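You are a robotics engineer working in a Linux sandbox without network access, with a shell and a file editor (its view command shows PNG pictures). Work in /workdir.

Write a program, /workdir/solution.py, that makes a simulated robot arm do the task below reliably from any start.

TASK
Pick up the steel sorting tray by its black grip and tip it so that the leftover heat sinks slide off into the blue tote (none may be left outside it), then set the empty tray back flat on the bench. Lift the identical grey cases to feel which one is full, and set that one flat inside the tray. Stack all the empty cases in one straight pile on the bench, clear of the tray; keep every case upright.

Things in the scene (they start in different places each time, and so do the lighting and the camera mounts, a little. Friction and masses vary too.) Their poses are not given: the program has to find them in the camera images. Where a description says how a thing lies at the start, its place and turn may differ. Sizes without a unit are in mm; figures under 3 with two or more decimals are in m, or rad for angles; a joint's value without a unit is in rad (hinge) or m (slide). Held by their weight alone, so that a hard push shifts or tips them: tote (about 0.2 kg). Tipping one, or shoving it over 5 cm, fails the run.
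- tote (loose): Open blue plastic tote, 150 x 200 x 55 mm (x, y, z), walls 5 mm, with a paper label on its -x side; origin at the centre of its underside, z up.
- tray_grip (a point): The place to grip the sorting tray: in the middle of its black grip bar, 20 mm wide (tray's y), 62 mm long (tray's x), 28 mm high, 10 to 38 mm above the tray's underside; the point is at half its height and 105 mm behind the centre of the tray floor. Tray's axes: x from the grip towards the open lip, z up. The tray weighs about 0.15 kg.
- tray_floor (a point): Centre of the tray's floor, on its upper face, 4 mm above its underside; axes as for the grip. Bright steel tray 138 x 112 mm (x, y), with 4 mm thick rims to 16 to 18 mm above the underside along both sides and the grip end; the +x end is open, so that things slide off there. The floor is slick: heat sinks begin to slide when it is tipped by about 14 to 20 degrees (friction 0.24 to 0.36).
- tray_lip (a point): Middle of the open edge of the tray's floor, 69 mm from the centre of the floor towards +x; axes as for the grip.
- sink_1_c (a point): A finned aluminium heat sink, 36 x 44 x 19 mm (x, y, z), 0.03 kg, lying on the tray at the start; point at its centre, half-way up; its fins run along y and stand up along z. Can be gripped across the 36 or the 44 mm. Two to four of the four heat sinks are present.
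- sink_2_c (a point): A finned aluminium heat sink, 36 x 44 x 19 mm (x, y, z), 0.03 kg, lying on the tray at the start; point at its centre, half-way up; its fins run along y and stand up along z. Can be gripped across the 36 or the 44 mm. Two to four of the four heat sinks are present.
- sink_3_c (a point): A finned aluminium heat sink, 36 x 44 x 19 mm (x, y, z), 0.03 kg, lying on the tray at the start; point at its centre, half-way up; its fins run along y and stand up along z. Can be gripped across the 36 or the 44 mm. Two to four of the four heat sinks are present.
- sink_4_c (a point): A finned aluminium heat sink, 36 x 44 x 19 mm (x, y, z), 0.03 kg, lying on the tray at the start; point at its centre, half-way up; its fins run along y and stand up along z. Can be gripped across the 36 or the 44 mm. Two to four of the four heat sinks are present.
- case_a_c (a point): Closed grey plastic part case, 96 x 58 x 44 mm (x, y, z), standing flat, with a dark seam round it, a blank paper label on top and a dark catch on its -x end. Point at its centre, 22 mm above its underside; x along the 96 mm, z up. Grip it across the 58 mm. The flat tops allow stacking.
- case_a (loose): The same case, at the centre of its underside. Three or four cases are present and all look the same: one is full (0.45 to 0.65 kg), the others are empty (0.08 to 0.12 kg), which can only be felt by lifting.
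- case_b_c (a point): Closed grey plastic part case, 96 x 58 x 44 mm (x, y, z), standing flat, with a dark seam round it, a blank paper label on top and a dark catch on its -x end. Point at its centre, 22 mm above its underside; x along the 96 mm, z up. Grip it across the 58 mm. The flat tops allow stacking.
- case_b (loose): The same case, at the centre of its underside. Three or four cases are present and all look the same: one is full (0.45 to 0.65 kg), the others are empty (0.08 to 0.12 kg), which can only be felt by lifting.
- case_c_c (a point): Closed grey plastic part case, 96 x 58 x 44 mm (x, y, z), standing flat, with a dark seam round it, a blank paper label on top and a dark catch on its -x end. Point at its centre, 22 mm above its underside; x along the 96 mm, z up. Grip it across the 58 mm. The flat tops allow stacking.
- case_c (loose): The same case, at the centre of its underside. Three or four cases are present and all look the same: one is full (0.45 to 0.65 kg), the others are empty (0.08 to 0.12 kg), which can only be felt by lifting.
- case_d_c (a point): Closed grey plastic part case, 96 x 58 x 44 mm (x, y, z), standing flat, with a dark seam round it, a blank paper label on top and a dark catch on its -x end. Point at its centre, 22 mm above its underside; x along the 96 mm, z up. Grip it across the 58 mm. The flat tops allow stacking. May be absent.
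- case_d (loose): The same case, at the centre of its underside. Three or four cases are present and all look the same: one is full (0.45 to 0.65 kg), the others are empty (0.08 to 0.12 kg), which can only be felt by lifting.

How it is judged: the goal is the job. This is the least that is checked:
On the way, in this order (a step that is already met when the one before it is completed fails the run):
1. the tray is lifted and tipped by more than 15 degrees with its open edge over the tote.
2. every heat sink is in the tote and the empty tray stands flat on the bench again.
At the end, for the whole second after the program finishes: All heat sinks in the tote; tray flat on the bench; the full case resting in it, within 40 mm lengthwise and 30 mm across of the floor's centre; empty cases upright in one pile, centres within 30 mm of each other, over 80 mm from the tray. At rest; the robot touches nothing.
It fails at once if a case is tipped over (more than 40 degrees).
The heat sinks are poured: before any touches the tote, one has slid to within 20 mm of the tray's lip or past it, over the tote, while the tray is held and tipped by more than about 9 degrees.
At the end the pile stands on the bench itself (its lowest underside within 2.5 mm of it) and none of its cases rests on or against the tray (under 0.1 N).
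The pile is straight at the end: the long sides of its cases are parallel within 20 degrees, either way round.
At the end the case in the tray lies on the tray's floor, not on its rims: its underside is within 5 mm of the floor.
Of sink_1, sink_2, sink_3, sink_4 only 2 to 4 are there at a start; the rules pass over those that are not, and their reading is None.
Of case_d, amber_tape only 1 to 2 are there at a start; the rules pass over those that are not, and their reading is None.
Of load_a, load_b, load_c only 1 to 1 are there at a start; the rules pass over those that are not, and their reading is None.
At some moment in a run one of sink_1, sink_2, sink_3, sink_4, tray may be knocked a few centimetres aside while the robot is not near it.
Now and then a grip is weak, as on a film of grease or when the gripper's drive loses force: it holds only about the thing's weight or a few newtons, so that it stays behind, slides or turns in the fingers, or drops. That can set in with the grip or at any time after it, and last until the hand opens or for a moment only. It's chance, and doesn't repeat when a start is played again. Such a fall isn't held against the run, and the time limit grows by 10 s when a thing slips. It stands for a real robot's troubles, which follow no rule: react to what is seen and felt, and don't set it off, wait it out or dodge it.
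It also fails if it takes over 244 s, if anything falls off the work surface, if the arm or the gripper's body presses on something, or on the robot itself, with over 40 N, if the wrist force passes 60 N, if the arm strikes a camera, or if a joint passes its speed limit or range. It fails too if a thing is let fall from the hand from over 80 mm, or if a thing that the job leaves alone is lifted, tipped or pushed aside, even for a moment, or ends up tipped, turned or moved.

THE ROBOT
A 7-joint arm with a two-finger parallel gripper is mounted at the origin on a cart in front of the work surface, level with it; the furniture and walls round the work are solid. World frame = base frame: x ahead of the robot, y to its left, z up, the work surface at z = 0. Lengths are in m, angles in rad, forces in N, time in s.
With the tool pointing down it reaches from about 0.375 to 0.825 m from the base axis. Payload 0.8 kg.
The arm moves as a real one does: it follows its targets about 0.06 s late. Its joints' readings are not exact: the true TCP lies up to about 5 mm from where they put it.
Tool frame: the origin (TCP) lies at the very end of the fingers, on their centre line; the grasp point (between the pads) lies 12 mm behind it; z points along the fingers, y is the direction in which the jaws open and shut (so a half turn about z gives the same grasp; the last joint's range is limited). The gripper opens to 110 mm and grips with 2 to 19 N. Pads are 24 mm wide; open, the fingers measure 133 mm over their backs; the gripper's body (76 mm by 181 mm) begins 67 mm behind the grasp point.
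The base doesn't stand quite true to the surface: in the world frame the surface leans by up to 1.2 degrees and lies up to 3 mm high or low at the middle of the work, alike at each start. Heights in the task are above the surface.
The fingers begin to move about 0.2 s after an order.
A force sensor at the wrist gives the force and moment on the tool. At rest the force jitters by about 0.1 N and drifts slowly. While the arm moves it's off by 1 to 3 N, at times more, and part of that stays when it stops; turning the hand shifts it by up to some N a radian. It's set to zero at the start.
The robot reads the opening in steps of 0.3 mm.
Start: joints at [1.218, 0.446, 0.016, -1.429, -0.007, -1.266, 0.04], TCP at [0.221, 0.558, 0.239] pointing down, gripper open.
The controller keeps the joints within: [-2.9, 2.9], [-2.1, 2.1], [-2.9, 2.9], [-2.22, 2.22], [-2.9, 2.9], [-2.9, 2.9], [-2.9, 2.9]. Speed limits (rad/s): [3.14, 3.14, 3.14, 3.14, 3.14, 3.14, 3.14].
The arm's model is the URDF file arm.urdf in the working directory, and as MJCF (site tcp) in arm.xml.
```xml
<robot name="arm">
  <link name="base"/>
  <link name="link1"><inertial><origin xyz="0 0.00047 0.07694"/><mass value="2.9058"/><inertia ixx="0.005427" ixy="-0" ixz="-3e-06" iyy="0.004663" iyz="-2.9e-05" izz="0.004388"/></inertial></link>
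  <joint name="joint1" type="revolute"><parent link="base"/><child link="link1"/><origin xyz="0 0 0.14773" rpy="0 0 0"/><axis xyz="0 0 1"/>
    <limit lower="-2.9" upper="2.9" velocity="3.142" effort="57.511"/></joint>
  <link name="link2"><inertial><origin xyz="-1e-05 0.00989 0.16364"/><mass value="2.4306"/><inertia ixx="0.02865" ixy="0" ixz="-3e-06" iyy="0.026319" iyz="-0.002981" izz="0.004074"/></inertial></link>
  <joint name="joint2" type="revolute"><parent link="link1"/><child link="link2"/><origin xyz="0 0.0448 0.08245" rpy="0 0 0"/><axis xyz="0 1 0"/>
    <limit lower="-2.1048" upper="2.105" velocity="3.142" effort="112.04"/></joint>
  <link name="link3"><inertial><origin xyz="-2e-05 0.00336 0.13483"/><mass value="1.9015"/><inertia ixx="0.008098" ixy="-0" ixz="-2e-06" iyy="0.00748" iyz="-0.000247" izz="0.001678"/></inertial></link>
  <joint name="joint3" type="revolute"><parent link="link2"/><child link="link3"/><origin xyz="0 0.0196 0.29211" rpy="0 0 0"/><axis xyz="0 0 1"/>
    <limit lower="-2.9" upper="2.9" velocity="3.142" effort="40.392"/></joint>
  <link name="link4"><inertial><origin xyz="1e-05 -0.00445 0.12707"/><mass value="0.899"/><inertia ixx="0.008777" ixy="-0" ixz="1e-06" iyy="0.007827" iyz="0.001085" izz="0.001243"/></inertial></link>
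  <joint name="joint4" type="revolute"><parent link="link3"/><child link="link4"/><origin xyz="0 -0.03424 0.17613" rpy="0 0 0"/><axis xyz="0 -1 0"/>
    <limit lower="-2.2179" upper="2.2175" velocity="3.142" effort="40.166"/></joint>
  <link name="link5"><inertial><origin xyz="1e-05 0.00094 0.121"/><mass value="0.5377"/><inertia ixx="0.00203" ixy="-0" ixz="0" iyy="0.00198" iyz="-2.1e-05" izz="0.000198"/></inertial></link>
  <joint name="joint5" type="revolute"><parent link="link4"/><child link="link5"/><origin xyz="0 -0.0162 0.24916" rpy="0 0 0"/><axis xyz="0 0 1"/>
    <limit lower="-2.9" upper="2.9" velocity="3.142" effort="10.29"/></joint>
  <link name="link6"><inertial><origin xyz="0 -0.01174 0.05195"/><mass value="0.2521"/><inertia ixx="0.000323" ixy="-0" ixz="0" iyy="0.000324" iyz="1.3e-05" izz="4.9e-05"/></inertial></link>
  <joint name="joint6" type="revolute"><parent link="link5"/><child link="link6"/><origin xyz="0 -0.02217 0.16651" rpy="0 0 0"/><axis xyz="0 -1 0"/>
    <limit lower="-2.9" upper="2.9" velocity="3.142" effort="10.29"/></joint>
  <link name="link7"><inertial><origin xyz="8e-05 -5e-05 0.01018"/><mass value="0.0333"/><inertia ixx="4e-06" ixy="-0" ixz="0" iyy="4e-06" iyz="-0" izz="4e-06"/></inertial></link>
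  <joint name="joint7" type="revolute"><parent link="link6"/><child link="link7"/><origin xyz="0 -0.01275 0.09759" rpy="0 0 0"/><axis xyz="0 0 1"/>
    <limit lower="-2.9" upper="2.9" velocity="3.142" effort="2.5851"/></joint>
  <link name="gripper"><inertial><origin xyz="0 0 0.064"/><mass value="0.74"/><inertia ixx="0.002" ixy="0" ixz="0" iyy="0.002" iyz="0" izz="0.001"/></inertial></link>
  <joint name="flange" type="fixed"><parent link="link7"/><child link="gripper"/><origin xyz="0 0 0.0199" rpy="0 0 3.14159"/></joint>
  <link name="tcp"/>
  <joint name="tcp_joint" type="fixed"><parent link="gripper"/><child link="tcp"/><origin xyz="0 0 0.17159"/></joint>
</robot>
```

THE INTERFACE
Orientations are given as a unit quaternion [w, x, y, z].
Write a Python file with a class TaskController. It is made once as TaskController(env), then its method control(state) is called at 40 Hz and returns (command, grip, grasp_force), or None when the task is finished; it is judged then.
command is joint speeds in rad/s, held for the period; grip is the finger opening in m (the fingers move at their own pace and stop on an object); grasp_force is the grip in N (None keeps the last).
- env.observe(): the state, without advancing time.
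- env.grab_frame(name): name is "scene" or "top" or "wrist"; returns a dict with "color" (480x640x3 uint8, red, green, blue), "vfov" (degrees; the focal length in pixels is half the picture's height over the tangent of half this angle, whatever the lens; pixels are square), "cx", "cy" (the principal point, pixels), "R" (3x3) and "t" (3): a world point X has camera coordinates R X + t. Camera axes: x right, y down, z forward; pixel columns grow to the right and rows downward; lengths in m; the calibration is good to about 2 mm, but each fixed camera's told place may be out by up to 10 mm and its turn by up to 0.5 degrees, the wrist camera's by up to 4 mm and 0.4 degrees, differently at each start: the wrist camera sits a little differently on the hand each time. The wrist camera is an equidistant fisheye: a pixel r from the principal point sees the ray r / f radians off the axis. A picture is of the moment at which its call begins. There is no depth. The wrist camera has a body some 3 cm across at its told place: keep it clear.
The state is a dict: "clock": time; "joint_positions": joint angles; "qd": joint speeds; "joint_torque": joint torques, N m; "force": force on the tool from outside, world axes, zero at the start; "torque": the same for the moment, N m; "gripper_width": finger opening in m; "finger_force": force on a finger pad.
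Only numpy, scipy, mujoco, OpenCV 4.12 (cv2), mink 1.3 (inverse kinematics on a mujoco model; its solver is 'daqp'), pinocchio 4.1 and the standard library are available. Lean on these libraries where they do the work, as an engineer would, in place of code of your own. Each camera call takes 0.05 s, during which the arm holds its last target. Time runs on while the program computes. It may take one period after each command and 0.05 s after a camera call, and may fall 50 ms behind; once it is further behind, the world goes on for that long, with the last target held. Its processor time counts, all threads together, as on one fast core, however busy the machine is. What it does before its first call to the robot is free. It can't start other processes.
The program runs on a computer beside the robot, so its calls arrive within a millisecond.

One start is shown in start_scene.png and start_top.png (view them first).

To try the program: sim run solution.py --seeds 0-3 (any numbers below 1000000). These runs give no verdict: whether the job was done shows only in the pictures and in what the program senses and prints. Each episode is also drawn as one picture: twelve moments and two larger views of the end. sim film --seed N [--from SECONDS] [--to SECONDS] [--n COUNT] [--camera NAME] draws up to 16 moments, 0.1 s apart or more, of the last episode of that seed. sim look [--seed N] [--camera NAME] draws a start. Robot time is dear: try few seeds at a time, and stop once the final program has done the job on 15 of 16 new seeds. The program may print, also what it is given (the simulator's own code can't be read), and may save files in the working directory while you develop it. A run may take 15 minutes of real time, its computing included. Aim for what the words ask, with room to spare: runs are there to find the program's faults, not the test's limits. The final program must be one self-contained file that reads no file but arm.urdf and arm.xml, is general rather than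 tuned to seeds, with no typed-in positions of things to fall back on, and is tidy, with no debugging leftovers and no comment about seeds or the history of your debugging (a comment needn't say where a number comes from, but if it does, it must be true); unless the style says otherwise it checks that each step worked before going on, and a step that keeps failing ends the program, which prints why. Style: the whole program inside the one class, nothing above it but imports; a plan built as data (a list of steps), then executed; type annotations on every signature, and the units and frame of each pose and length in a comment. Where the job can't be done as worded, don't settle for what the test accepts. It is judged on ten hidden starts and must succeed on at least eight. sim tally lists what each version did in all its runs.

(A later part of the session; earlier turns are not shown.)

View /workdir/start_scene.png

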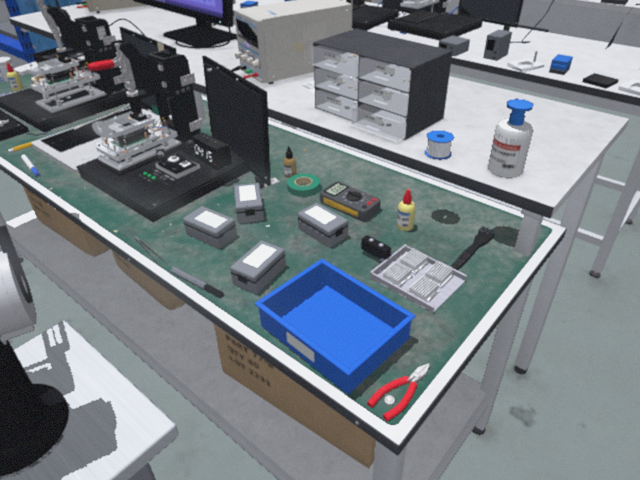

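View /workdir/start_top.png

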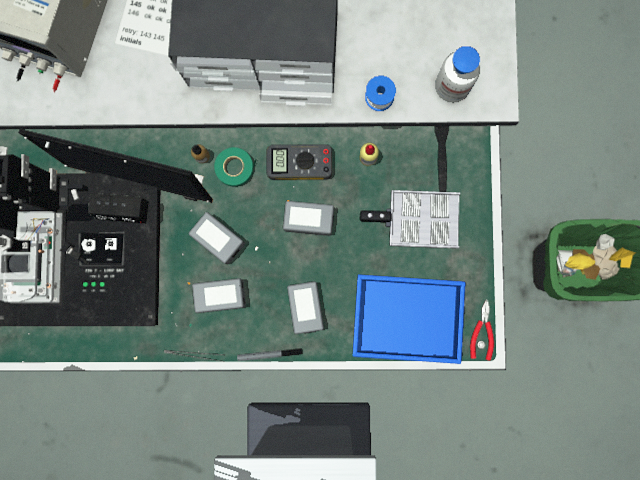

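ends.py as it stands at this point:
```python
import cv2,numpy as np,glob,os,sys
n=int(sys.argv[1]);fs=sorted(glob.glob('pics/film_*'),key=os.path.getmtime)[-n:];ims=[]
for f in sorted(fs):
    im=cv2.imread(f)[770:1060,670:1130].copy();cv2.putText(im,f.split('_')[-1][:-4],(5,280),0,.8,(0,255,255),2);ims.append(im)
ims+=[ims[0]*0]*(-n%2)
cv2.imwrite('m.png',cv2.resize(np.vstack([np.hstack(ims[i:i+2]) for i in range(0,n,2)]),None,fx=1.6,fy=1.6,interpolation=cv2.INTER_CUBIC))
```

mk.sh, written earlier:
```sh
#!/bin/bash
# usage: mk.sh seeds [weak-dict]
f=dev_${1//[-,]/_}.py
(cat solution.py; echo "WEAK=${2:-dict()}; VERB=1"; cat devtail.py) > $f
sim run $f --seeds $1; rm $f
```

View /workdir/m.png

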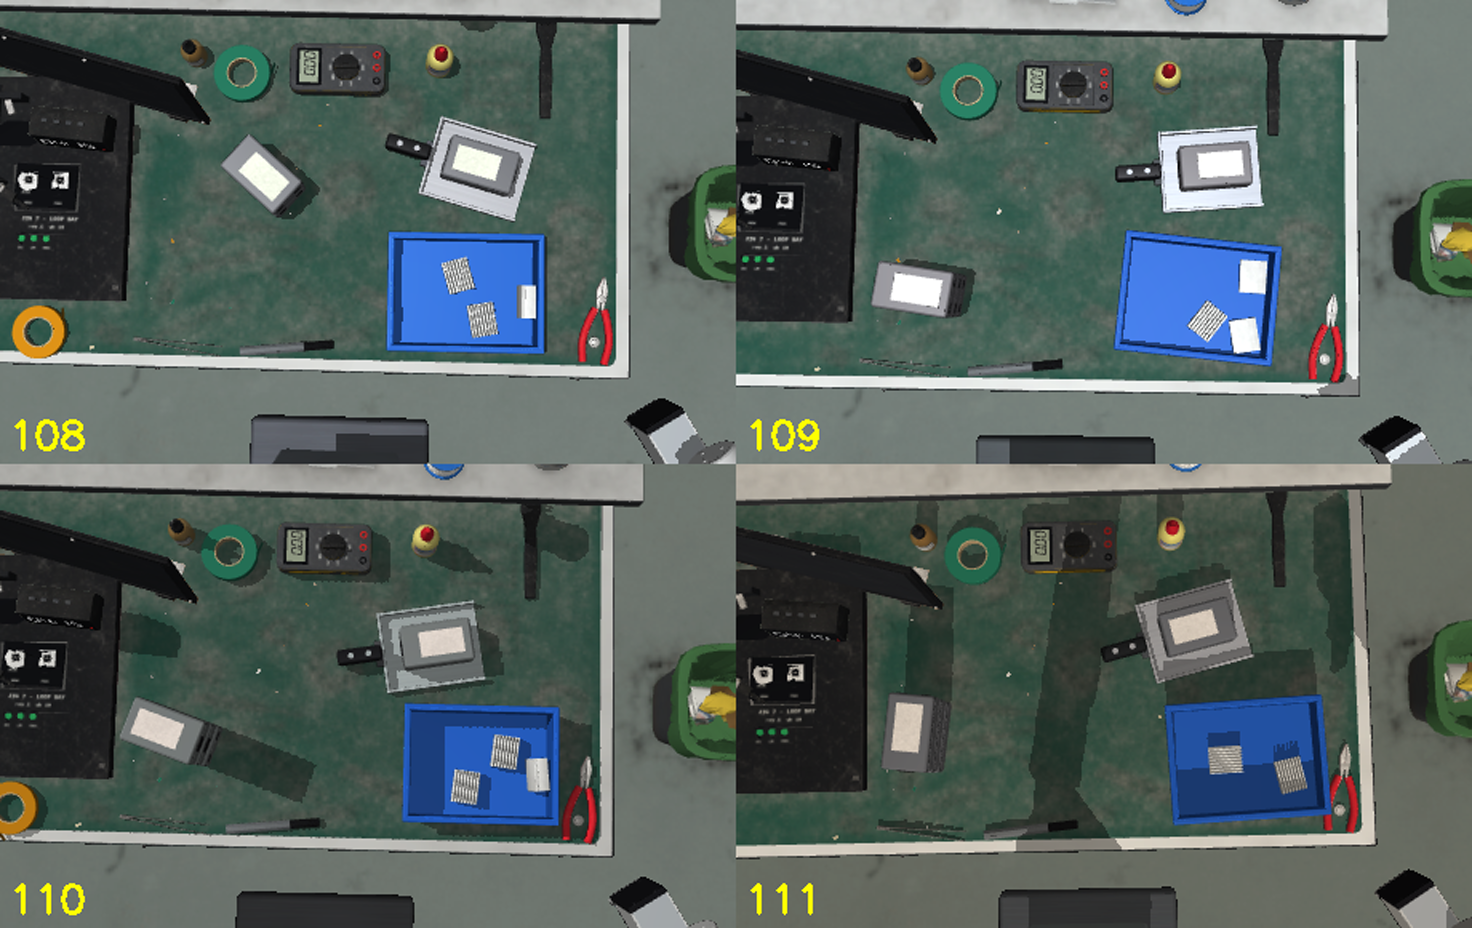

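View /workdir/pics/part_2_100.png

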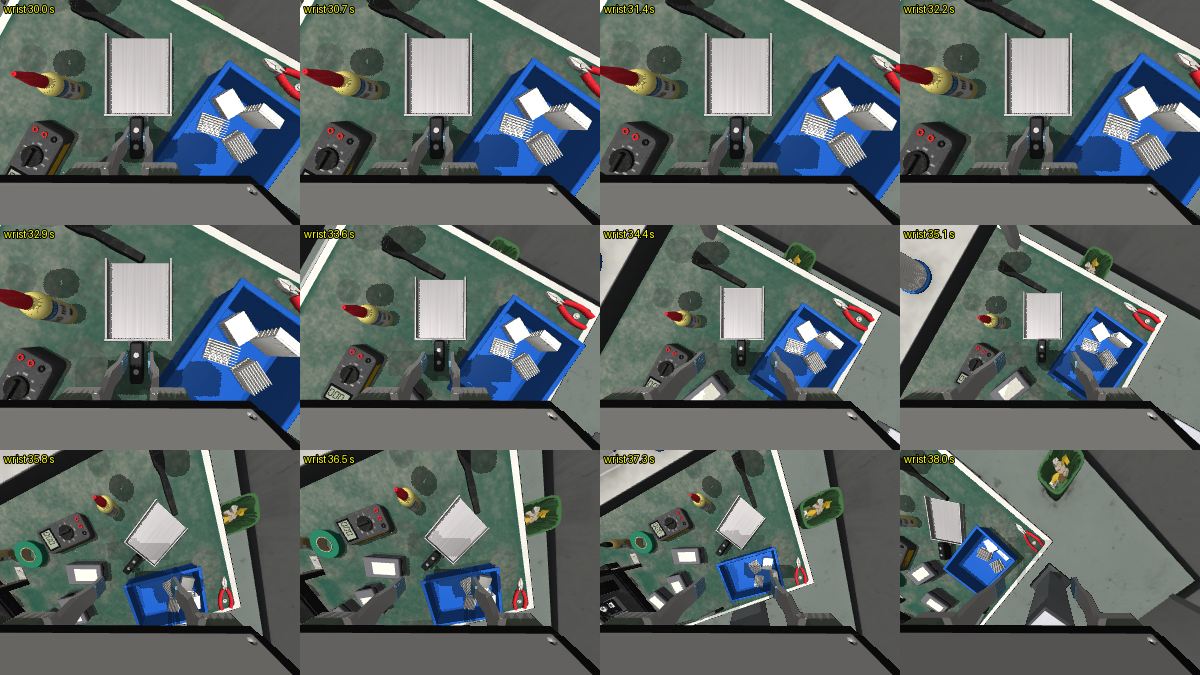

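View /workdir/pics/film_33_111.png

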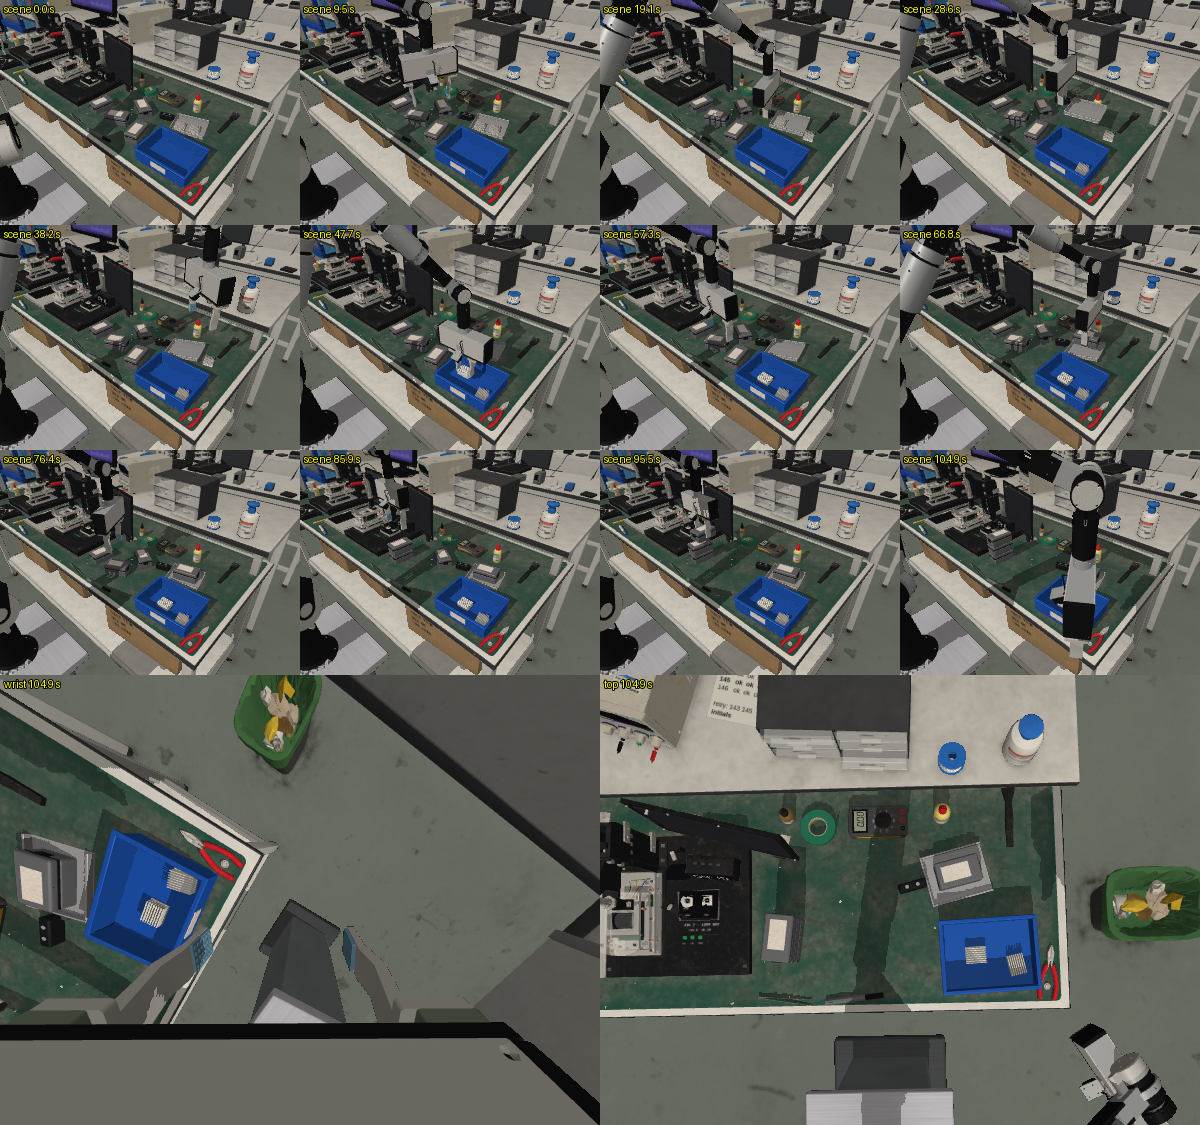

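```bash
cd /workdir && sim film --seed 111 --from 0 --to 22 --n 12 --camera top; sim run solution.py --seeds 112-115 2>&1 | tail -80 && python ends.py 4
```

```text
picture: /workdir/pics/part_3_111.png
seed 112: ran (107.75 s, 5.47 s of it while the program computed)
  peaks (forces smoothed over 0.04 s; joint_speed as a share of its limit): {'wrist_N': 6.91, 'joint_speed': 0.7}
  printed:
    [ 11.8 s] found the tray, the tote and 4 cases
    [ 35.6 s] the empty tray was set down flat, but has rocked back on to its grip
    [ 45.0 s] the case weighs 0.9 N: empty
    [ 53.8 s] the case weighs 1.1 N: empty
    [ 64.0 s] the case weighs 5.6 N: full
    [106.0 s] job done
seed 113: ran (101.87 s, 7.35 s of it while the program computed)
  peaks (forces smoothed over 0.04 s; joint_speed as a share of its limit): {'wrist_N': 8.01, 'joint_speed': 0.7}
  printed:
    [ 11.7 s] found the tray, the tote and 4 cases
    [ 37.0 s] the empty tray was set down flat, but has rocked back on to its grip
    [ 46.3 s] the case weighs 1.1 N: empty
    [ 56.2 s] the case weighs 5.7 N: full
    [100.2 s] job done
seed 114: ran (110.0 s, 7.6 s of it while the program computed)
  peaks (forces smoothed over 0.04 s; joint_speed as a share of its limit): {'wrist_N': 17.05, 'joint_speed': 0.7}
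  printed:
    [ 11.8 s] found the tray, the tote and 3 cases
    [ 35.2 s] the empty tray was set down flat, but has rocked back on to its grip
    [ 64.2 s] the case weighs 6.0 N: full
    [108.4 s] job done
seed 115: ran (98.4 s, 6.35 s of it while the program computed)
  peaks (forces smoothed over 0.04 s; joint_speed as a share of its limit): {'wrist_N': 6.39, 'joint_speed': 0.7}
  printed:
    [ 11.9 s] found the tray, the tote and 4 cases
    [ 36.1 s] the empty tray was set down flat, but has rocked back on to its grip
    [ 45.8 s] the case weighs 1.0 N: empty
    [ 54.4 s] the case weighs 5.1 N: full
    [ 96.7 s] job done
seed 112 drawn, picture: /workdir/pics/film_37_112.png
seed 113 drawn, picture: /workdir/pics/film_37_113.png
seed 114 drawn, picture: /workdir/pics/film_37_114.png
seed 115 drawn, picture: /workdir/pics/film_37_115.png
4 run
```

View /workdir/pics/part_3_111.png

View /workdir/m.png

View /workdir/pics/film_37_114.png

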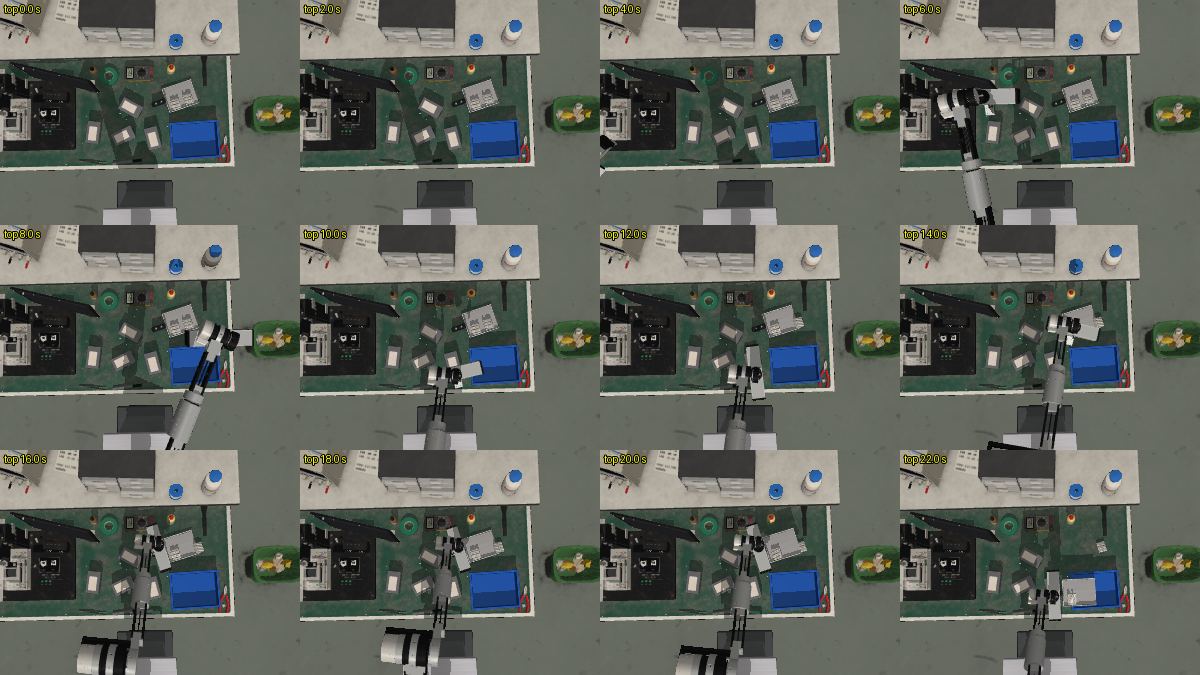

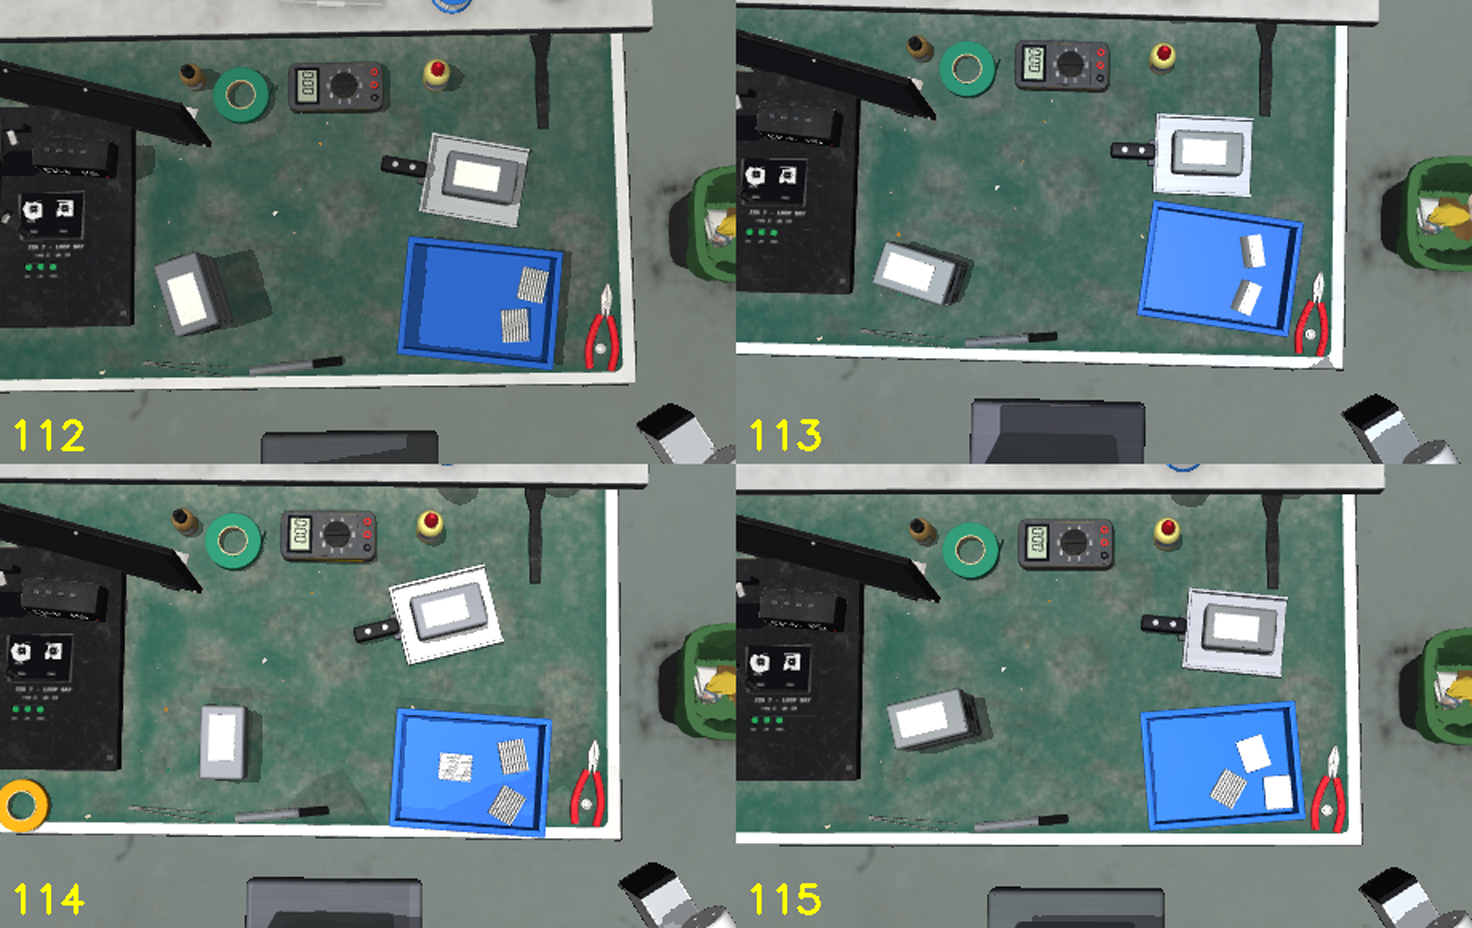

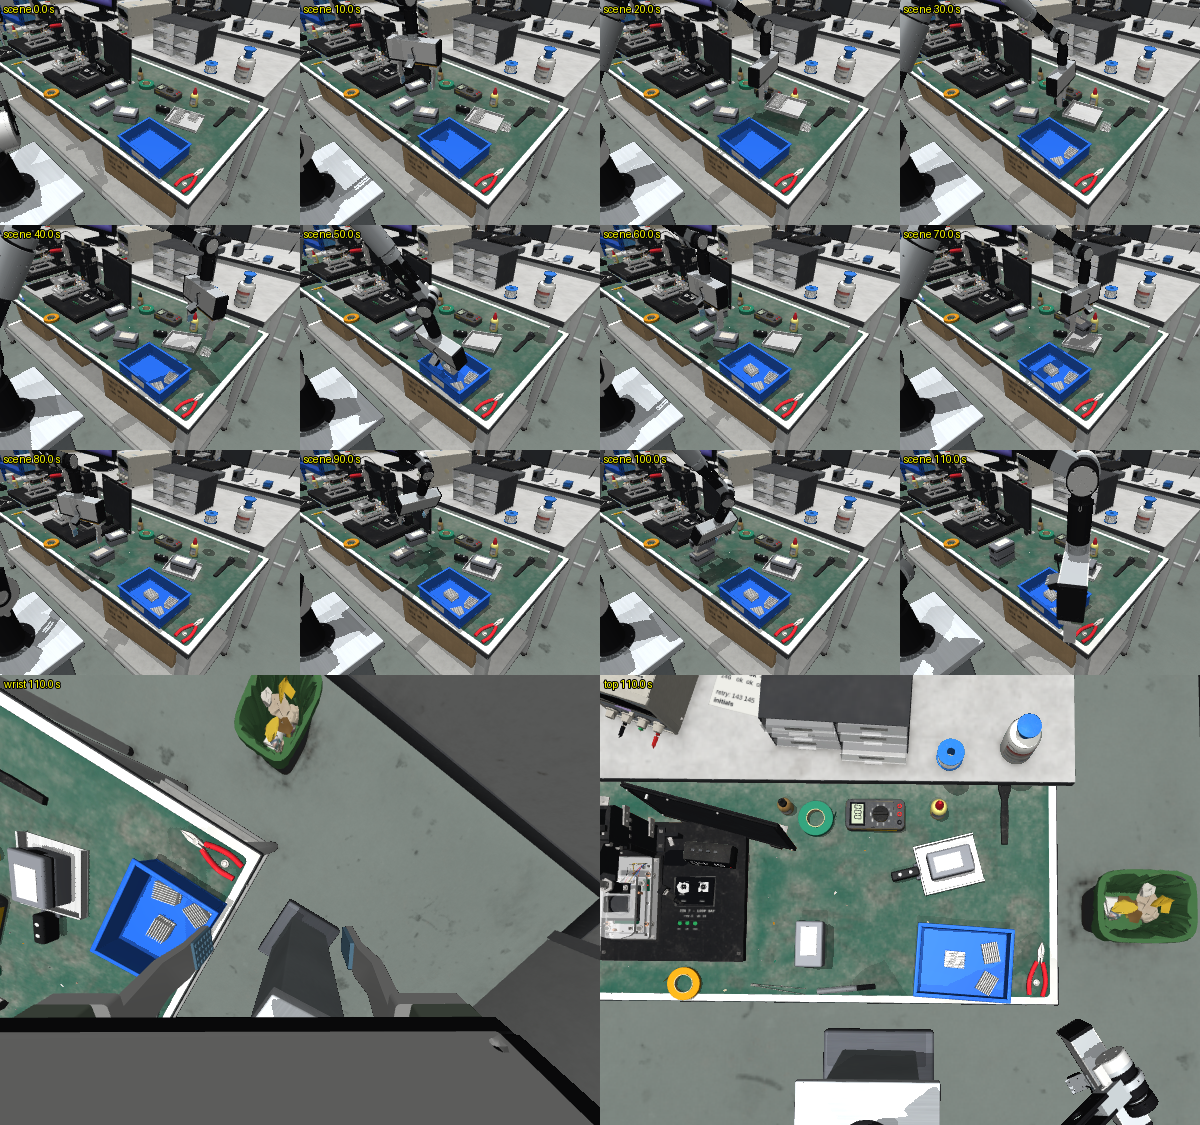

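```bash
cd /workdir && md5sum solution.py && grep -n "    def " solution.py && sed -n 1,260p solution.py
```

```bash
cd /workdir && sim tally | tail -30; cat mk.sh; cat ed.py
```

```text
edd2126f0bfea55b30b0559bfef47a86  solution.py
39:        def __init__(self, kind: str, pose: np.ndarray) -> None:
93:    def __init__(self, env: Any) -> None:
131:    def control(self, state: dict[str, Any]) -> tuple[np.ndarray, float, float] | None:
138:    def _step(name: str, action: Callable[..., Generator], *args: Any,
142:    def _job_plan(self) -> list[SimpleNamespace]:
156:    def _execute(self) -> Generator:
174:    def _report(self, message: str) -> None:
177:    def _require(self, condition: bool, complaint: str) -> None:
183:    def _survey(self) -> Generator:
220:    def _empty_tray(self) -> Generator:
243:    def _gather_strays(self) -> Generator:
253:    def _weigh(self, case: Thing) -> Generator:
267:    def _load_tray(self) -> Generator:
286:    def _start_pile(self) -> Generator:
300:    def _stack(self, level: int) -> Generator:
314:    def _inspect(self) -> Generator:
328:    def _recover(self) -> Generator:
345:    def _over_tote(self, along: float, height: float, tip: float) -> np.ndarray:
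353:    def _pour(self) -> Generator:
366:    def _tray_site(self) -> Generator:
377:    def _rescue_tray(self) -> Generator:
399:    def _tray_floor(self) -> np.ndarray:
403:    def _examine_tray(self) -> Generator:
408:    def _fin_share(self, view: SimpleNamespace) -> float:
419:    def _track_tray(self) -> float:
432:    def _move_stray(self, place: np.ndarray) -> Generator:
448:    def _free_place_in_tote(self) -> np.ndarray:
460:    def _full_case(self) -> Thing:
465:    def _on_surface(self, pose: np.ndarray) -> np.ndarray:
470:    def _on_bench(self, thing: Thing) -> bool:
475:    def _tray_on_bench(self) -> bool:
481:    def _tray_loaded(self) -> bool:
491:    def _stacked(self, case: Thing, below: Thing) -> bool:
498:    def _gap_to_tray(self, pose: np.ndarray) -> float:
503:    def _pile_site_cost(self, base: Thing, pose: np.ndarray) -> float:
512:    def _places_near(self, pose: np.ndarray, spread: float,
522:    def _cheapest(options: Sequence[Any], effort: Callable[[Any], float],
536:    def _grasp(self, thing: Thing) -> SimpleNamespace:
560:        def trouble(grasp: SimpleNamespace) -> float:
570:    def _pick(self, thing: Thing) -> Generator:
595:    def _check_hold(self) -> None:
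600:    def _measure_hold(self) -> float:
631:    def _marks_seen(view: SimpleNamespace, marks: np.ndarray) -> np.ndarray:
636:    def _marks_moved(self) -> bool:
639:    def _pressing(self) -> bool:
642:    def _grip_weak(self) -> bool:
645:    def _grip_lost(self) -> bool:
648:    def _hand_for(self, place: np.ndarray) -> np.ndarray:
652:    def _best_way_round(self, place: np.ndarray) -> np.ndarray:
654:        def cost(pose: np.ndarray) -> float:
660:    def _carry(self, pose: np.ndarray) -> Generator:
665:    def _deliver(self, place: np.ndarray) -> Generator:
671:    def _set_down(self, place: np.ndarray) -> Generator:
682:    def _put_aside(self) -> Generator:
705:    def _touch_down(self, depth: float, speed: float = TOUCH) -> Generator:
712:    def _release(self) -> Generator:
721:    def _map_clutter(self, views: list[SimpleNamespace], things: list[Thing]) -> None:
739:    def _distance_to(self, thing: Thing, points: np.ndarray) -> np.ndarray:
749:    def _shortfall(self, points: np.ndarray, room: float, ignore: Thing | None) -> float:
763:    def _crowding(self, thing: Thing, pose: np.ndarray, room: float) -> float:
768:    def _hand_crowding(self, hand: np.ndarray, opening: float | None = None,
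777:    def _hand_boxes(opening: float) -> list[tuple[float, ...]]:
787:    def _surface(boxes: Sequence[tuple[float, ...]], spacing: float = 0.012) -> np.ndarray:
793:    def _box_surface(box: tuple[float, ...], spacing: float) -> np.ndarray:
801:    def _travel(self, goal: np.ndarray) -> Generator:
809:        def route(rise: float, share: float, dx: float, dy: float) -> np.ndarray:
818:        def trouble(path: np.ndarray) -> float:
822:        def sweep(corners: np.ndarray) -> np.ndarray:
839:    def _length(start: np.ndarray, end: np.ndarray) -> float:
844:    def _park(self) -> Generator:
849:    def _move(self, goal: np.ndarray, speed: float,
884:    def _halt(self) -> Generator:
890:    def _command(self, change: np.ndarray) -> tuple[np.ndarray, float, float]:
895:    def _wait(self, seconds: float) -> Generator:
899:    def _feel(self) -> Generator:
907:    def _jaws(self, opening: float) -> Generator:
917:    def _solve(self, hand: np.ndarray, joints: np.ndarray, iterations: int) -> np.ndarray:
927:    def _reachable(self, hand: np.ndarray) -> bool:
936:    def _hand(self, joints: np.ndarray | None = None) -> np.ndarray:
943:    def _twist(hand: np.ndarray) -> float:
947:    def _span(self, goal: np.ndarray) -> np.ndarray:
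956:    def _overview(self) -> Generator:
979:    def _spot_cases(self, top: SimpleNamespace, least: float = 0.79) -> list[np.ndarray]:
983:    def _spot_tray(self, top: SimpleNamespace) -> np.ndarray:
991:    def _spot_tote(self, top: SimpleNamespace) -> np.ndarray:
1003:    def _spot_strays(self, view: SimpleNamespace) -> list[Thing]:
1015:    def _match(self, kind: str, view: SimpleNamespace, image: np.ndarray, base: float,
1044:    def _likeness(kind: str, plan: np.ndarray, pattern: np.ndarray) -> np.ndarray:
1055:    def _bench_mask(view: SimpleNamespace) -> np.ndarray:
1062:    def _blue_mask(view: SimpleNamespace) -> np.ndarray:
1066:    def _silhouettes(self, view: SimpleNamespace, things: list[Thing], margin: float) -> np.ndarray:
1071:    def _arm_silhouette(self, view: SimpleNamespace) -> np.ndarray:
1082:    def _paint(self, view: SimpleNamespace, parts: list[tuple[np.ndarray, tuple[float, ...]]],
1094:    def _viewpoint(self, pose: np.ndarray, aside: float) -> np.ndarray:
1103:    def _locate(self, thing: Thing) -> Generator:
1136:    def _align_wrist_camera(self, case: Thing) -> Generator:
1156:    def _edge_model(self, kind: str) -> tuple[np.ndarray, np.ndarray, np.ndarray]:
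1159:        def outline(box: Sequence[float], heights: Sequence[float | None], sign: float,
1183:    def _best_fit(self, kind: str, searches: list[tuple[np.ndarray, np.ndarray]],
1196:    def _fit(self, kind: str, guess: np.ndarray, views: list[SimpleNamespace], doubt: np.ndarray,
1206:        def poses(offsets: np.ndarray) -> np.ndarray:
1209:        def misfit(offsets: np.ndarray) -> np.ndarray:
1230:    def _refine(self, kind: str, pose: np.ndarray, views: list[SimpleNamespace],
1253:            def residuals(offset: np.ndarray) -> np.ndarray:
1267:    def _view(self, name: str) -> SimpleNamespace:
1281:    def _shift_camera(self, name: str, shift: np.ndarray, views: list[SimpleNamespace]) -> None:
1287:    def _wrist_view(self) -> Generator:
1293:    def _project(view: SimpleNamespace, points: np.ndarray) -> np.ndarray:
1303:    def _sample(self, view: SimpleNamespace, image: np.ndarray, points: np.ndarray) -> np.ndarray:
1309:    def _grid(low: Sequence[float], high: Sequence[float], z: float, pitch: float) -> np.ndarray:
1316:    def _poses(coords: np.ndarray) -> np.ndarray:
1323:    def _pose(self, x: float = 0.0, y: float = 0.0, z: float = 0.0, yaw: float = 0.0,
1328:    def _coords(pose: np.ndarray) -> np.ndarray:
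1332:    def _apply(pose: np.ndarray, points: np.ndarray) -> np.ndarray:
1337:    def _raised(self, pose: np.ndarray, rise: float) -> np.ndarray:
1341:    def _levelled(self, pose: np.ndarray) -> np.ndarray:
1348:    def _tilt(pose: np.ndarray) -> float:
1353:    def _apart(first: np.ndarray, second: np.ndarray) -> float:
1358:    def _displacement(first: np.ndarray, second: np.ndarray) -> float:
from __future__ import annotations

from functools import cache
from itertools import product
from types import SimpleNamespace
from typing import Any, Callable, Generator, Sequence

import cv2
import mink
import mujoco
import numpy as np
from scipy import ndimage
from scipy.optimize import differential_evolution, least_squares
from scipy.spatial.transform import Rotation


class TaskController:
    """Pours the heat sinks into the tote, sets the full case in the tray, piles the empty ones.

    Units: m, rad, N and s throughout. Frames:
      world  the robot's base frame; everything is in it unless a comment names another frame.
      thing  origin at the centre of a thing's underside, x along its length (for the tray,
             towards the lip), z up.
      hand   origin at the TCP, x towards the wrist camera, y along the jaws, z from the
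             fingertips to the wrist, so that a hand pointing down is level.
    A "pose" is a 4 x 4 matrix; "coords" are the same as (x, y, z, yaw, pitch, roll).
    Methods that take robot time are generators which yield one command per control period.

    The empty tray is heavier at its grip: set down flat and let go, it rocks back about 9 degrees
    on to the end of the grip. It lies flat again once the full case is in it.
    """

    class StepFailed(Exception):
        """A step did not have the effect it should have had."""

    class Thing:
        """What is known of one loose thing."""

        def __init__(self, kind: str, pose: np.ndarray) -> None:
            self.kind = kind
            self.pose = pose  # thing in world, m
            self.full: bool | None = None  # for a case, once it has been weighed

    PERIOD = 0.025  # s
    GRIP_FORCE = 19.0  # N
    MAX_OPENING = 0.110  # m between the pads
    JOINT_SPEED = 2.2  # rad/s
    FAST, CARRY, NEAR, TOUCH = 0.40, 0.14, 0.045, 0.012  # TCP speeds, m/s
    APPROACH = 0.045  # m above a grasp at which the hand arrives and leaves
    GLANCE = 0.035  # m of carrying between looks at the load
    BUMP_FORCE = 12.0  # N of unexpected force that stops a move
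    EMPTY_BELOW, FULL_ABOVE = 2.2, 3.3  # N, weight of a case
    REACH = (0.39, 0.80)  # m from the base axis
    ROOM = 0.012  # m, clearance that is sought round the hand and its load
    LEVEL = 0.11  # rad, measured tilt up to which a thing counts as lying flat
    PILE_GAP = 0.08  # m, least gap between the pile and any part of the tray

    # Region that is mapped: lowest and highest corner in world, and cell size, m.
    MAP_LOW, MAP_HIGH, CELL = np.array([0.28, -0.48, 0.005]), np.array([0.84, 0.36, 0.28]), 0.005

    # Solid parts as boxes (x0, x1, y0, y1, z0, z1), thing frame, m.
    CASE_HEIGHT, TOTE_HEIGHT, TRAY_FLOOR, TRAY_LIP = 0.044, 0.055, 0.004, 0.069
    BOXES = {
        "case": [(-0.048, 0.048, -0.029, 0.029, 0.0, CASE_HEIGHT)],
        "tray": [(-0.069, TRAY_LIP, -0.056, 0.056, 0.0, 0.018),
                 (-0.131, -0.070, -0.010, 0.010, 0.010, 0.038)],
        "tote": [(-0.100, 0.100, -0.075, 0.075, 0.0, TOTE_HEIGHT)],
        "sink": [(-0.022, 0.022, -0.018, 0.018, 0.0, 0.019)],
    }
    TRAY_GRASP = (-0.101, 0.025)  # (x, z) of the grasp point on the grip, tray frame, m
    TRAY_ROCK = 0.158  # rad by which the empty tray rocks back
    PAD_DEPTH = 0.012  # z of the grasp point, hand frame, m
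    LABEL = (-0.0245, 0.0365, -0.0175, 0.0175)  # (x0, x1, y0, y1), case frame, m
    RIVETS = (-0.1123, -0.0882)  # x of the bright rivets on the grip, tray frame, m

    # Look from above: rectangles (x0, x1, y0, y1; thing frame, m) with their brightness.
    PATTERNS = {
        "case": [((-0.055, 0.055, -0.036, 0.036), 0.0), (BOXES["case"][0][:4], 0.5), (LABEL, 1.0)],
        "tray": [((-0.079, 0.079, -0.066, 0.066), 0.0), ((-0.141, 0.0, -0.022, 0.022), 0.0),
                 (BOXES["tray"][0][:4], 1.0), (BOXES["tray"][1][:4], -0.6)],
        "sink": [((-0.027, 0.027, -0.023, 0.023), 0.0), (BOXES["sink"][0][:4], 1.0)],
    }

    # How far a pose may be from its guess: +- coords in the thing frame, m and rad.
    DOUBT_FLAT = np.array([0.022, 0.022, 0.010, 0.12, 0.02, 0.02])
    DOUBT_ROCKED = np.array([0.022, 0.022, 0.010, 0.12, 0.09, 0.02])
    DOUBT_SHIFTED = np.array([0.030, 0.030, 0.001, 0.03, 0.01, 0.01])
    DOUBT_FALLEN = np.array([0.025, 0.025, 0.050, 0.20, 0.60, 0.60])
    DOUBT_HELD = np.array([0.004, 0.003, 0.005, 0.03, 0.08, 0.02])
    DOUBT_SLIPPED = np.array([0.020, 0.003, 0.028, 0.03, 0.80, 0.03])
    DOUBT_KNOCKED = np.array([0.080, 0.080, 0.002, 0.40, 0.01, 0.01])

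    def __init__(self, env: Any) -> None:
        self.env = env
        self.model = mujoco.MjModel.from_xml_path("arm.xml")
        self.arm = mink.Configuration(self.model)
        self.reach_task = mink.FrameTask("tcp", "site", position_cost=1.0, orientation_cost=0.5)
        self.posture_task = mink.PostureTask(self.model, cost=[0, 0, 0.004, 0, 0.002, 0, 0])
        self.posture_task.set_target(np.zeros(7))
        self.limits = [mink.ConfigurationLimit(self.model, min_distance_from_limits=0.04)]
        self.edges = {kind: self._edge_model(kind) for kind in ("case", "tray")}

        self.state: dict[str, Any] = {}
        self.joints = np.zeros(7)  # commanded joint angles, rad
        self.opening = self.MAX_OPENING  # commanded gap between the pads, m
        self.held: TaskController.Thing | None = None
        self.in_hand = np.eye(4)  # pose of the held thing, hand frame, m
        self.as_gripped = np.eye(4)  # the same at the moment the fingers closed
        self.held_width = 0.0  # m between the pads when the grip closed
        self.load = 0.0  # N, weight of the held thing
        self.marks = np.zeros((2, 0, 2))  # wrist pixels on the bright and dark side of its markings

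        self.camera_shift = {"top": np.zeros(3), "scene": np.zeros(3),
                             "wrist": np.zeros(3)}  # corrections, each camera's frame, m
        self.bench = np.eye(4)  # a frame on the bench's surface, z along its normal; world, m
        self.clutter_distance = np.zeros((0, 0, 0))  # m to the fixed things, per map cell
        self.bare_bench = np.zeros((0, 0), bool)  # top camera pixels that show no fixed thing
        self.tray = self.Thing("tray", np.eye(4))
        self.tray_home = np.eye(4)  # where the tray stood at first; world, m
        self.tote = self.Thing("tote", np.eye(4))
        self.cases: list[TaskController.Thing] = []
        self.pile: list[TaskController.Thing] = []
        self.strays: list[TaskController.Thing] = []
        self.mislaid: TaskController.Thing | None = None
        self.blocked: list[np.ndarray] = []  # grasps the hand could not get to; world, m
        self.poured = False

        self.plan = [self._step("survey the bench", self._survey, tries=2)]
        self.commands = self._execute()

    def control(self, state: dict[str, Any]) -> tuple[np.ndarray, float, float] | None:
        self.state = state
        return next(self.commands, None)

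    # ------------------------------------------------------------------ the plan

    @staticmethod
    def _step(name: str, action: Callable[..., Generator], *args: Any,
              tries: int = 4) -> SimpleNamespace:
        return SimpleNamespace(name=name, action=action, args=args, tries=tries)

    def _job_plan(self) -> list[SimpleNamespace]:
        """The steps that follow the survey. Each checks its result and can be repeated."""
        return [
            self._step("pour the heat sinks into the tote", self._empty_tray, tries=5),
            self._step("gather spilt heat sinks", self._gather_strays, tries=5),
            *[self._step(f"weigh case {number}", self._weigh, case)
              for number, case in enumerate(self.cases, 1)],
            self._step("set the full case in the tray", self._load_tray),
            self._step("start the pile", self._start_pile),
            *[self._step(f"stack layer {level + 1}", self._stack, level)
              for level in range(1, len(self.cases) - 1)],
            self._step("inspect the result", self._inspect, tries=3),
        ]

    def _execute(self) -> Generator:
        """Runs the plan; after a failure, frees the hand, looks again and repeats the step."""
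        self.joints = np.array(self.state["joint_positions"])
        while self.plan:
            step = self.plan.pop(0)
            for attempt in range(step.tries):
                try:
                    if attempt:
                        yield from self._recover()
                    yield from step.action(*step.args)
                    break
                except self.StepFailed as failure:
                    self._report(f"'{step.name}' failed: {failure}")
            else:
                self._report(f"giving up: '{step.name}' failed {step.tries} times")
                return
        self._report("job done")

    def _report(self, message: str) -> None:
        print(f"[{self.state['clock']:5.1f} s] {message}")

    def _require(self, condition: bool, complaint: str) -> None:
        if not condition:
            raise self.StepFailed(complaint)

    # ------------------------------------------------------------------ the steps

    def _survey(self) -> Generator:
        """Finds the things, aligns the cameras, maps the clutter and plans the job."""
        top, scene = self._view("top"), self._view("scene")
        cases = [self.Thing("case", pose) for pose in self._spot_cases(top)]
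        self._require(len(cases) >= 3, f"only {len(cases)} cases are seen")
        self.tray.pose, self.tote.pose = self._spot_tray(top), self._spot_tote(top)
        cases.sort(key=lambda case: self._apart(case.pose, self.tray.pose))
        things = [self.tray, self.tote, *cases]

        views = []
        # Hand coords in world (m, rad) of a high sweep over the mapped region.
        for coords in ((0.38, 0.46, 0.35, 0.6, -0.2), (0.56, 0.34, 0.35, 1.5, 0.0),
                       (0.60, 0.12, 0.35, 0.0, -0.1), (0.55, -0.25, 0.35, 0.0, -0.1)):
            yield from self._travel(self._pose(*coords))
            views.append((yield from self._wrist_view()))

        # One case, measured from close by, brings the fixed cameras into line with the hand.
        landmark = min(cases, key=lambda case: self._apart(case.pose, self.tote.pose))
        spotted = landmark.pose[:3, 3].copy()
        views += yield from self._align_wrist_camera(landmark)
        shift = landmark.pose[:3, 3] - spotted  # error of the top camera, world, m
        for thing in things:
            if thing is not landmark:
                thing.pose[:3, 3] += shift
        self._shift_camera("top", -top.R @ shift, [top])
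        pose, support = self._fit("case", landmark.pose, [scene], self.DOUBT_SHIFTED)
        self._require(support > 0.3, "the scene camera does not show the case")
        self._shift_camera("scene", scene.R @ (pose - landmark.pose)[:3, 3], [scene])

        self._map_clutter([top, scene, *views], things)
        self.bare_bench = (self._bench_mask(top) | self._silhouettes(top, [self.tote], 0.002)
                           | self._silhouettes(top, [self.tray, *cases], 0.012))
        self.bench = self._pose(*landmark.pose[:3, 3])
        self.cases, self.tray_home = cases, self.tray.pose.copy()
        self.plan += self._job_plan()
        self._report(f"found the tray, the tote and {len(cases)} cases")

    def _empty_tray(self) -> Generator:
        """Pours what is on the tray into the tote and sets the tray down flat on the bench."""
        loaded = yield from self._examine_tray()
        if loaded and self._on_bench(self.tray) and self._tilt(self.tray.pose) < 0.05:
            # Weighed down flat by the heat sinks, the tray shows how the bench leans.
            self.bench = self.tray.pose @ self._pose(yaw=-self._coords(self.tray.pose)[3])
        if not loaded and not self.poured and self.strays:
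            yield from self._move_stray(self._tray_floor())
            yield from self._examine_tray()
        elif not loaded and self.poured and self._tray_on_bench():
            return
        yield from self._pick(self.tray)
        if loaded or not self.poured:
            yield from self._pour()
        site = yield from self._tray_site()
        yield from self._carry(self._raised(site, 0.02))
        yield from self._set_down(site)
        loaded = yield from self._examine_tray()
        self._require(not loaded, "heat sinks are still on the tray")
        self._require(self._tray_on_bench(), "the tray does not rest on the bench")
        if not self._on_bench(self.tray):
            self._report("the empty tray was set down flat, but has rocked back on to its grip")

    def _gather_strays(self) -> Generator:
        """Moves every heat sink that lies on the bench into the tote."""
        yield from self._overview()
        if self.strays:
            for _ in range(len(self.strays)):
                if self.strays:
                    yield from self._move_stray(self._free_place_in_tote())
            yield from self._overview()
        self._require(not self.strays, "a heat sink is still outside the tote")

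    def _weigh(self, case: Thing) -> Generator:
        """Lifts a case, unless the full one is known. An empty one is put back."""
        if any(other.full for other in self.cases):
            return
        yield from self._locate(case)
        place = self._levelled(case.pose)
        yield from self._pick(case)
        self._require(not self.EMPTY_BELOW < self.load < self.FULL_ABOVE,
```

```text
versions 1-2: 3 runs
version 3, dev.py: 1 runs, on seeds 0; peak wrist force 4 N, highest fall 17 mm, largest shift of a thing to be left alone 0 mm
version 4, dev.py: 1 runs, on seeds 1; peak wrist force 2 N, highest fall 0 mm, largest shift of a thing to be left alone 0 mm
version 5, dev.py: 1 runs, on seeds 1; peak wrist force 3 N, highest fall 17 mm, largest shift of a thing to be left alone 0 mm
version 6, dev.py: 1 runs, on seeds 2; peak wrist force 14 N, highest fall 11 mm, largest shift of a thing to be left alone 409 mm
version 7, dev.py: 2 runs, on seeds 2-3; peak wrist force 14 N, highest fall 18 mm, largest shift of a thing to be left alone 398 mm
version 8, dev_5.py: 1 runs, on seeds 5; peak wrist force 9 N, highest fall 20 mm, largest shift of a thing to be left alone 331 mm
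version 9, dev_4.py: 1 runs, on seeds 4; peak wrist force 11 N, highest fall 14 mm, largest shift of a thing to be left alone 295 mm
version 10, dev_6.py: 1 runs, on seeds 6; peak wrist force 18 N, highest fall 23 mm, largest shift of a thing to be left alone 251 mm
version 11, dev_7.py: 1 runs, on seeds 7; peak wrist force 7 N, highest fall 41 mm, largest shift of a thing to be left alone 264 mm
version 12, dev_8_11.py: 4 runs, on seeds 8-11; peak wrist force 20 N, highest fall 17 mm, largest shift of a thing to be left alone 429 mm
version 13, dev_30_35_38_41.py: 4 runs, on seeds 30,35,38,41; peak wrist force 10 N, highest fall 19 mm, largest shift of a thing to be left alone 523 mm
version 14, solution.py as it stands: 16 runs, on seeds 100-115; peak wrist force 17 N, highest fall 22 mm, largest shift of a thing to be left alone 451 mm
#!/bin/bash
# usage: mk.sh seeds [weak-dict]
f=dev_${1//[-,]/_}.py
(cat solution.py; echo "WEAK=${2:-dict()}; VERB=1"; cat devtail.py) > $f
sim run $f --seeds $1; rm $f
s=open('solution.py').read()
def R(a,b):
    global s
    assert s.count(a)==1,(s.count(a),a)
    s=s.replace(a,b); open('solution.py','w').write(s)
def B(a,b,new):
    "replace from start of a up to start of b"
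    global s
    assert s.count(a)==1,a
    i=s.index(a);j=s.index(b,i+1);s=s[:i]+new+s[j:]; open('solution.py','w').write(s)
```

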